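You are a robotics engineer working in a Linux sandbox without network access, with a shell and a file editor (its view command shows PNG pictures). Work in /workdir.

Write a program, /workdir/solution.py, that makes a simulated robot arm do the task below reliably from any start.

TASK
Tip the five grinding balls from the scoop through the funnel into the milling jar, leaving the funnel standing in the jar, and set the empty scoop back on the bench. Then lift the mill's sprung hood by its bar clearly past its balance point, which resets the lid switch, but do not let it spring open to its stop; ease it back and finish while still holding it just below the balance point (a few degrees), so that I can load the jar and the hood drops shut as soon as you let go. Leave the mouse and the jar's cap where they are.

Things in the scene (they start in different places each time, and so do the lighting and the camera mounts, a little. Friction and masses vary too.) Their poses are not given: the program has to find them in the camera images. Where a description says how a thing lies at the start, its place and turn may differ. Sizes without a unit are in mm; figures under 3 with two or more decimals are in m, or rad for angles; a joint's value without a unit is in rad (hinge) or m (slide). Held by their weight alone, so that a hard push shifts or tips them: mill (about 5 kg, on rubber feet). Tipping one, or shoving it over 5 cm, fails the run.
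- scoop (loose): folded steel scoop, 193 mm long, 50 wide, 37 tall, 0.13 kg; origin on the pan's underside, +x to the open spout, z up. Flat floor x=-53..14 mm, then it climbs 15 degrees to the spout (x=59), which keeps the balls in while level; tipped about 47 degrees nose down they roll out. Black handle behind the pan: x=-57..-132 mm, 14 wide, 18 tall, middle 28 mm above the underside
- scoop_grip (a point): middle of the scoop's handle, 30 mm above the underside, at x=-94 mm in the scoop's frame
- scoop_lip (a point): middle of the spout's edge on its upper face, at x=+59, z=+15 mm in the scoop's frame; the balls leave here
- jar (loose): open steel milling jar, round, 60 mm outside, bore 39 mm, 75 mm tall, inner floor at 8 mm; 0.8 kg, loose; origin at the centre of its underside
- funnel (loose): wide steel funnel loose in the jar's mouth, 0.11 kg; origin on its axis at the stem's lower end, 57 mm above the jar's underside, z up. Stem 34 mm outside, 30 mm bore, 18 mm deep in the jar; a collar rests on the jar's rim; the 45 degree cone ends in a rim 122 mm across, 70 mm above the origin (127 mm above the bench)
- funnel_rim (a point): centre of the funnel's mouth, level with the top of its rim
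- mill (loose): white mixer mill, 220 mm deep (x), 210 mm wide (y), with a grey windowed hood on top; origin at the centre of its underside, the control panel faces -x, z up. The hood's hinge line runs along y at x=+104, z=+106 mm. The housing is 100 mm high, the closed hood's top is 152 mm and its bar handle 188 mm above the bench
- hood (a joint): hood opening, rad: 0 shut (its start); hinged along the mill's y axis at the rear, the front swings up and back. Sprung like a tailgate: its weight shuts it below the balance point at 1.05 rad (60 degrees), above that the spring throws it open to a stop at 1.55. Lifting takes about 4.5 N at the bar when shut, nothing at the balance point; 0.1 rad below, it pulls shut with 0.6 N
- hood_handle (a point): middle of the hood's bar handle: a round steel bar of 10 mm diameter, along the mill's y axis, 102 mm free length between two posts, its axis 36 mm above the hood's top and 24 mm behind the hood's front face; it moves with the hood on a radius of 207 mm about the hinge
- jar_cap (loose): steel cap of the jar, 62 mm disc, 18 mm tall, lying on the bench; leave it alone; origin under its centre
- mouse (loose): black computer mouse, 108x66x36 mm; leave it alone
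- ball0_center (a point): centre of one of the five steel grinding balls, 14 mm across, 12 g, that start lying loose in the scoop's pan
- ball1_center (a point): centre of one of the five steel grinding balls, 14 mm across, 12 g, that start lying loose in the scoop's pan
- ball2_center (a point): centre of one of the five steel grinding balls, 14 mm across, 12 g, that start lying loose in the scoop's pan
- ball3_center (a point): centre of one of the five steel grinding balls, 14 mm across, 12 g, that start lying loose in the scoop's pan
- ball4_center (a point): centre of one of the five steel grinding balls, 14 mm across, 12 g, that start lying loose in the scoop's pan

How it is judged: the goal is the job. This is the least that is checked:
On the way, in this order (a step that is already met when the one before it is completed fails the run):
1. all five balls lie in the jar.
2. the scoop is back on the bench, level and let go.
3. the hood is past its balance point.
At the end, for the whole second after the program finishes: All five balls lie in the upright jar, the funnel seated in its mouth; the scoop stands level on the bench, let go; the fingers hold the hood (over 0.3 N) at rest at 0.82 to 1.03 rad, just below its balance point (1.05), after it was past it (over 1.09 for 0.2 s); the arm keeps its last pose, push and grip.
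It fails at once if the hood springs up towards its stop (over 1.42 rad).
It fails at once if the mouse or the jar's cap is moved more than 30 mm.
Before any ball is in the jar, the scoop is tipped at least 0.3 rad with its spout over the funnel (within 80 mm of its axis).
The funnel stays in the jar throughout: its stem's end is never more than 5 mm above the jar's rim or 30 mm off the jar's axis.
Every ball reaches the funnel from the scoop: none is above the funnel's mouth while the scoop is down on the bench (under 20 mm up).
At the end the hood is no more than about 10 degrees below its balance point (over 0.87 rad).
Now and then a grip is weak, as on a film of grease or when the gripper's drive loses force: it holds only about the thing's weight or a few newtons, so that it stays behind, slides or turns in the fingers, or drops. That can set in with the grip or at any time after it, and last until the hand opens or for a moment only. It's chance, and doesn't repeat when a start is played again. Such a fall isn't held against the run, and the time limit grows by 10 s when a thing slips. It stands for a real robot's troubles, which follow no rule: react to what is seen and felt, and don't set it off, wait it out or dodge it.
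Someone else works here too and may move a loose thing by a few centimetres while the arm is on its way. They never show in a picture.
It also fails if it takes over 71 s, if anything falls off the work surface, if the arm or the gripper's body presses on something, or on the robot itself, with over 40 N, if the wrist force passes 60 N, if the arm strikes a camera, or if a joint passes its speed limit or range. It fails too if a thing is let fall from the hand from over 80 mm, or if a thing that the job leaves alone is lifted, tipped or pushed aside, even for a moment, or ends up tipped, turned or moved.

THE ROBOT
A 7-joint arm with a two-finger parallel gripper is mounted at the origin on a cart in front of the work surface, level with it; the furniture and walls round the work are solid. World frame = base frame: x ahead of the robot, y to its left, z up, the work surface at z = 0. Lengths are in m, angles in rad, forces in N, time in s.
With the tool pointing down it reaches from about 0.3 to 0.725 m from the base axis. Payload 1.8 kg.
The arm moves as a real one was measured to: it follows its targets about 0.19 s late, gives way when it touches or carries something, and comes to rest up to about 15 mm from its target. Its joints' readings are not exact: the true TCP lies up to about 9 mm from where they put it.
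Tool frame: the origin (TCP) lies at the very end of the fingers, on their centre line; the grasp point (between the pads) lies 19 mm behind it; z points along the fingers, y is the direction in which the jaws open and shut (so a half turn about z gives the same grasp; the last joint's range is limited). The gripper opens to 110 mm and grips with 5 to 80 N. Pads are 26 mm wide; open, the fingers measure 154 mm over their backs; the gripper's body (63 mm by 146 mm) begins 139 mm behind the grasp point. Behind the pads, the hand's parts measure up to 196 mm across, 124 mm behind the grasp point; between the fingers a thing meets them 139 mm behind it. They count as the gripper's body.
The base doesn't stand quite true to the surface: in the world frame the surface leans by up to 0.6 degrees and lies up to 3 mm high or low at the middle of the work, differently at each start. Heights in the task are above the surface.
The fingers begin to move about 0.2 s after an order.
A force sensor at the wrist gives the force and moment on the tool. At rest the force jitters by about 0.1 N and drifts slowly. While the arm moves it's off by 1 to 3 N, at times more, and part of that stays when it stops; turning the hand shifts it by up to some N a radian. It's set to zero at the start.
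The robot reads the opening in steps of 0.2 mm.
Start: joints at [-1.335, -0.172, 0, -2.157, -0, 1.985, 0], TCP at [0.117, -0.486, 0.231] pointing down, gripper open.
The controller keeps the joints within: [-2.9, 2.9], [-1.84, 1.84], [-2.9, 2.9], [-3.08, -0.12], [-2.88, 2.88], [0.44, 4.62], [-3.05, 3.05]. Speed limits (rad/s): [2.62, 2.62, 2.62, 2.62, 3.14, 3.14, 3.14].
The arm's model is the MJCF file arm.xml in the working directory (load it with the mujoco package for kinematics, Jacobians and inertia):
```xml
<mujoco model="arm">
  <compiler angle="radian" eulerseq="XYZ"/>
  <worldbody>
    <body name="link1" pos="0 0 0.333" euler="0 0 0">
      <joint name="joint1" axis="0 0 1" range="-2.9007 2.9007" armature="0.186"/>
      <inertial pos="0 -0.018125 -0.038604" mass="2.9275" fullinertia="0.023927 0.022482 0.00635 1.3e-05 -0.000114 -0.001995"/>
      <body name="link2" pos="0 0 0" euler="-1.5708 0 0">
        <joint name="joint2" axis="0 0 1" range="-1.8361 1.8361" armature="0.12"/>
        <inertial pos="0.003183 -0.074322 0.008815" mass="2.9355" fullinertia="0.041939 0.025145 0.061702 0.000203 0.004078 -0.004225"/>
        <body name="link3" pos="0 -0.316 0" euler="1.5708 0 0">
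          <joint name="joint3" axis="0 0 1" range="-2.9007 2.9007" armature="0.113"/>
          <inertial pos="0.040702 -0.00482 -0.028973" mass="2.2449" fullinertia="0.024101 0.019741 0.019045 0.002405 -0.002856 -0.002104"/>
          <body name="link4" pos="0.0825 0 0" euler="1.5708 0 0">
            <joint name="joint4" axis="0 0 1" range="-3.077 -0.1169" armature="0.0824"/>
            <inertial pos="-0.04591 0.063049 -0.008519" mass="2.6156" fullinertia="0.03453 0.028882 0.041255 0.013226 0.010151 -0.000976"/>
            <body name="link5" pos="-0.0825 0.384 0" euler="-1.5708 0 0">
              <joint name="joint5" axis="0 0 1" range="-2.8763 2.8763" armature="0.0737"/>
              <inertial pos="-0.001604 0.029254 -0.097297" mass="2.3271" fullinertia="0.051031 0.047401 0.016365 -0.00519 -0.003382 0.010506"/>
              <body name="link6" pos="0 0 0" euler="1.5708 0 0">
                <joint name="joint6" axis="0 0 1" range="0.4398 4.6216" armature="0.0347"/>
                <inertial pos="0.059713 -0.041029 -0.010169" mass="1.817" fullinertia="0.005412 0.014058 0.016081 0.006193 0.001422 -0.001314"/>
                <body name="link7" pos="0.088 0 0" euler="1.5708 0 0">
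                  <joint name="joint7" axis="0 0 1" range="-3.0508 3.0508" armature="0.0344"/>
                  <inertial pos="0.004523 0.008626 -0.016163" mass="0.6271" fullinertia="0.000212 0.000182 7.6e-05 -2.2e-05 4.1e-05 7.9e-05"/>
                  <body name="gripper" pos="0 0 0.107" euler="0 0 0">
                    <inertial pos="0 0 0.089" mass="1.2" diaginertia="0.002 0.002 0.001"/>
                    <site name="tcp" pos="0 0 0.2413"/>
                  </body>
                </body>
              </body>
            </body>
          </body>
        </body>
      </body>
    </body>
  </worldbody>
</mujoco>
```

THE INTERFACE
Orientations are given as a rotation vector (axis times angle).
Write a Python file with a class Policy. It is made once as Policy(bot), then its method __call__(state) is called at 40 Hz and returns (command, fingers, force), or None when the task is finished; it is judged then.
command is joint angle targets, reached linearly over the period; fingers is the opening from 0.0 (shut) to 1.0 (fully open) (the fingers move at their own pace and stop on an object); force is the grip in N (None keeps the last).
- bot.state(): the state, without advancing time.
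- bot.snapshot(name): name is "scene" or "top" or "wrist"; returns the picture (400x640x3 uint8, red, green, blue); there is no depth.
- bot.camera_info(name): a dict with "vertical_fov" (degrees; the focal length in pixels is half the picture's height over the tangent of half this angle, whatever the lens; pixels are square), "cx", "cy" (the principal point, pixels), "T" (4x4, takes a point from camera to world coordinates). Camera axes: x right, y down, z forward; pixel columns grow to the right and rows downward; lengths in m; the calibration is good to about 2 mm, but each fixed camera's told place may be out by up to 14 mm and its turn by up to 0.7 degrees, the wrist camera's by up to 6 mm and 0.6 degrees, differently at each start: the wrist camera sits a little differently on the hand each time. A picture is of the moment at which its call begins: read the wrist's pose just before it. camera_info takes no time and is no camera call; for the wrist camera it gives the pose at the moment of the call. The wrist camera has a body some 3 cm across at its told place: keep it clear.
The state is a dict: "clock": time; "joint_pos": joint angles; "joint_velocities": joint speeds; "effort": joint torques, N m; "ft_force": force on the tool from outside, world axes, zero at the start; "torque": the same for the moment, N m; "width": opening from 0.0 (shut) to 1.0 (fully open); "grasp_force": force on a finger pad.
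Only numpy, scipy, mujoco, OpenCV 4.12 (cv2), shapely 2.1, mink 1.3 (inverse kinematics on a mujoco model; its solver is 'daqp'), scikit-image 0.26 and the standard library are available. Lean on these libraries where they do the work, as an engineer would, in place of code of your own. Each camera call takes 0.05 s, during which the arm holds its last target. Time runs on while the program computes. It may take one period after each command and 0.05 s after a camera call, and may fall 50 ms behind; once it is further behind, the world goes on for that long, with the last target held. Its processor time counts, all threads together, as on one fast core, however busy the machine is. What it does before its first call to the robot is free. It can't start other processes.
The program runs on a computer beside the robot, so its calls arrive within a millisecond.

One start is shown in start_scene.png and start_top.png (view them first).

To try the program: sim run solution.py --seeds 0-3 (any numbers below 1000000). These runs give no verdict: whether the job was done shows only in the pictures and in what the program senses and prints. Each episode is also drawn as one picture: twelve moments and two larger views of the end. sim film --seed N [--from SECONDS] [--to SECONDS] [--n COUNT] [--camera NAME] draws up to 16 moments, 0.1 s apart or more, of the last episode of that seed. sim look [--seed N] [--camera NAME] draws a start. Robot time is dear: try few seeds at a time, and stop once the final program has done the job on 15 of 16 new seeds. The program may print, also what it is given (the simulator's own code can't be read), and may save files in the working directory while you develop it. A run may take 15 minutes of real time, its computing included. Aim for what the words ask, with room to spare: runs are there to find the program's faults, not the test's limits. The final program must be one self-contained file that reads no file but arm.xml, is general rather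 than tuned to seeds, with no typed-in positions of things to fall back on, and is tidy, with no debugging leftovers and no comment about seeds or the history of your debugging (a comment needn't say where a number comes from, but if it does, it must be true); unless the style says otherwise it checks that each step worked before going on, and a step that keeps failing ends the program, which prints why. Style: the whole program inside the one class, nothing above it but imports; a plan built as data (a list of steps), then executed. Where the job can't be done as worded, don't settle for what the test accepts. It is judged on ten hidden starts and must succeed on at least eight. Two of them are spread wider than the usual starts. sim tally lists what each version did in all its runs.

View /workdir/start_scene.png

View /workdir/start_top.png

```bash
cd /workdir; ls -la; sim --help; sim run --help; sim film --help; sim look --help; nproc; python -V
```

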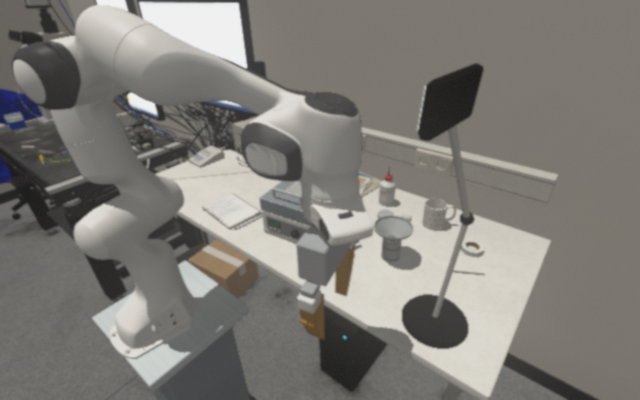

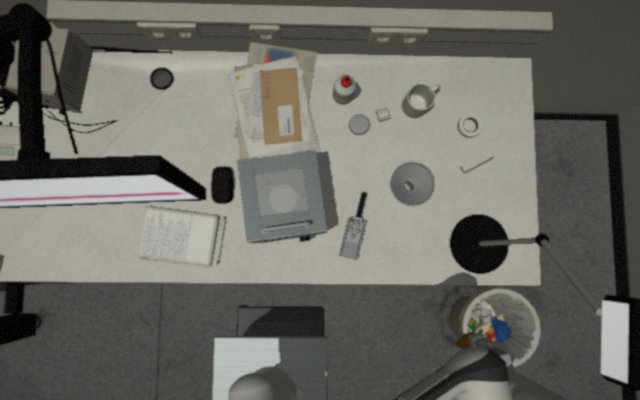

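```text
total 696
drwxr-xr-x  3 agent agent   4096 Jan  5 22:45 .
drwxr-xr-x 23 root  root    4096 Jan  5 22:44 ..
-rw-r--r--  1 agent agent   2519 Jan  1  1970 arm.xml
drwxr-xr-x  2 agent agent   4096 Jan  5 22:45 pics
-rw-r--r--  1 agent agent 311024 Jan  1  1970 start_scene.png
-rw-r--r--  1 agent agent 381594 Jan  1  1970 start_top.png
usage: sim [-h] {run,look,film,tally} ...

positional arguments:
  {run,look,film,tally}

options:
  -h, --help            show this help message and exit
usage: sim run [-h] [--seeds SEEDS] [--film] program

positional arguments:
  program

options:
  -h, --help     show this help message and exit
  --seeds SEEDS
  --film
usage: sim film [-h] [--seed SEED] [--from START] [--to STOP] [--n N]
                [--camera CAMERA]

options:
  -h, --help       show this help message and exit
  --seed SEED
  --from START
  --to STOP
  --n N
  --camera CAMERA
usage: sim look [-h] [--seed SEED] [--camera CAMERA]

options:
  -h, --help       show this help message and exit
  --seed SEED
  --camera CAMERA
4
Python 3.13.15
```

```bash
cd /workdir; for s in 0 1 2 3 4 5 6 7 8 9 10 11; do sim look --seed $s --camera top; done; sim look --seed 0 --camera wrist; sim look --seed 0;  ls -la pics; sim tally
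```

```text
picture: /workdir/pics/look_1.png
picture: /workdir/pics/look_2.png
picture: /workdir/pics/look_3.png
picture: /workdir/pics/look_4.png
picture: /workdir/pics/look_5.png
picture: /workdir/pics/look_6.png
picture: /workdir/pics/look_7.png
picture: /workdir/pics/look_8.png
picture: /workdir/pics/look_9.png
picture: /workdir/pics/look_10.png
picture: /workdir/pics/look_11.png
picture: /workdir/pics/look_12.png
picture: /workdir/pics/look_13.png
picture: /workdir/pics/look_14.png
total 5196
drwxr-xr-x 2 agent agent   4096 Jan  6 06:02 .
drwxr-xr-x 3 agent agent   4096 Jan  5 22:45 ..
-rw-r--r-- 1 agent agent 380394 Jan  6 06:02 look_1.png
-rw-r--r-- 1 agent agent 384503 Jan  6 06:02 look_10.png
-rw-r--r-- 1 agent agent 378209 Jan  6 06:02 look_11.png
-rw-r--r-- 1 agent agent 386215 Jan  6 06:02 look_12.png
-rw-r--r-- 1 agent agent 373410 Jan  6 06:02 look_13.png
-rw-r--r-- 1 agent agent 308619 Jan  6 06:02 look_14.png
-rw-r--r-- 1 agent agent 384459 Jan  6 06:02 look_2.png
-rw-r--r-- 1 agent agent 386104 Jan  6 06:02 look_3.png
-rw-r--r-- 1 agent agent 384863 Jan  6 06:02 look_4.png
-rw-r--r-- 1 agent agent 383209 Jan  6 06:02 look_5.png
-rw-r--r-- 1 agent agent 386739 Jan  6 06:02 look_6.png
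-rw-r--r-- 1 agent agent 380193 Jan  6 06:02 look_7.png
-rw-r--r-- 1 agent agent 386187 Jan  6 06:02 look_8.png
-rw-r--r-- 1 agent agent 384228 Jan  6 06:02 look_9.png
no runs yet
```

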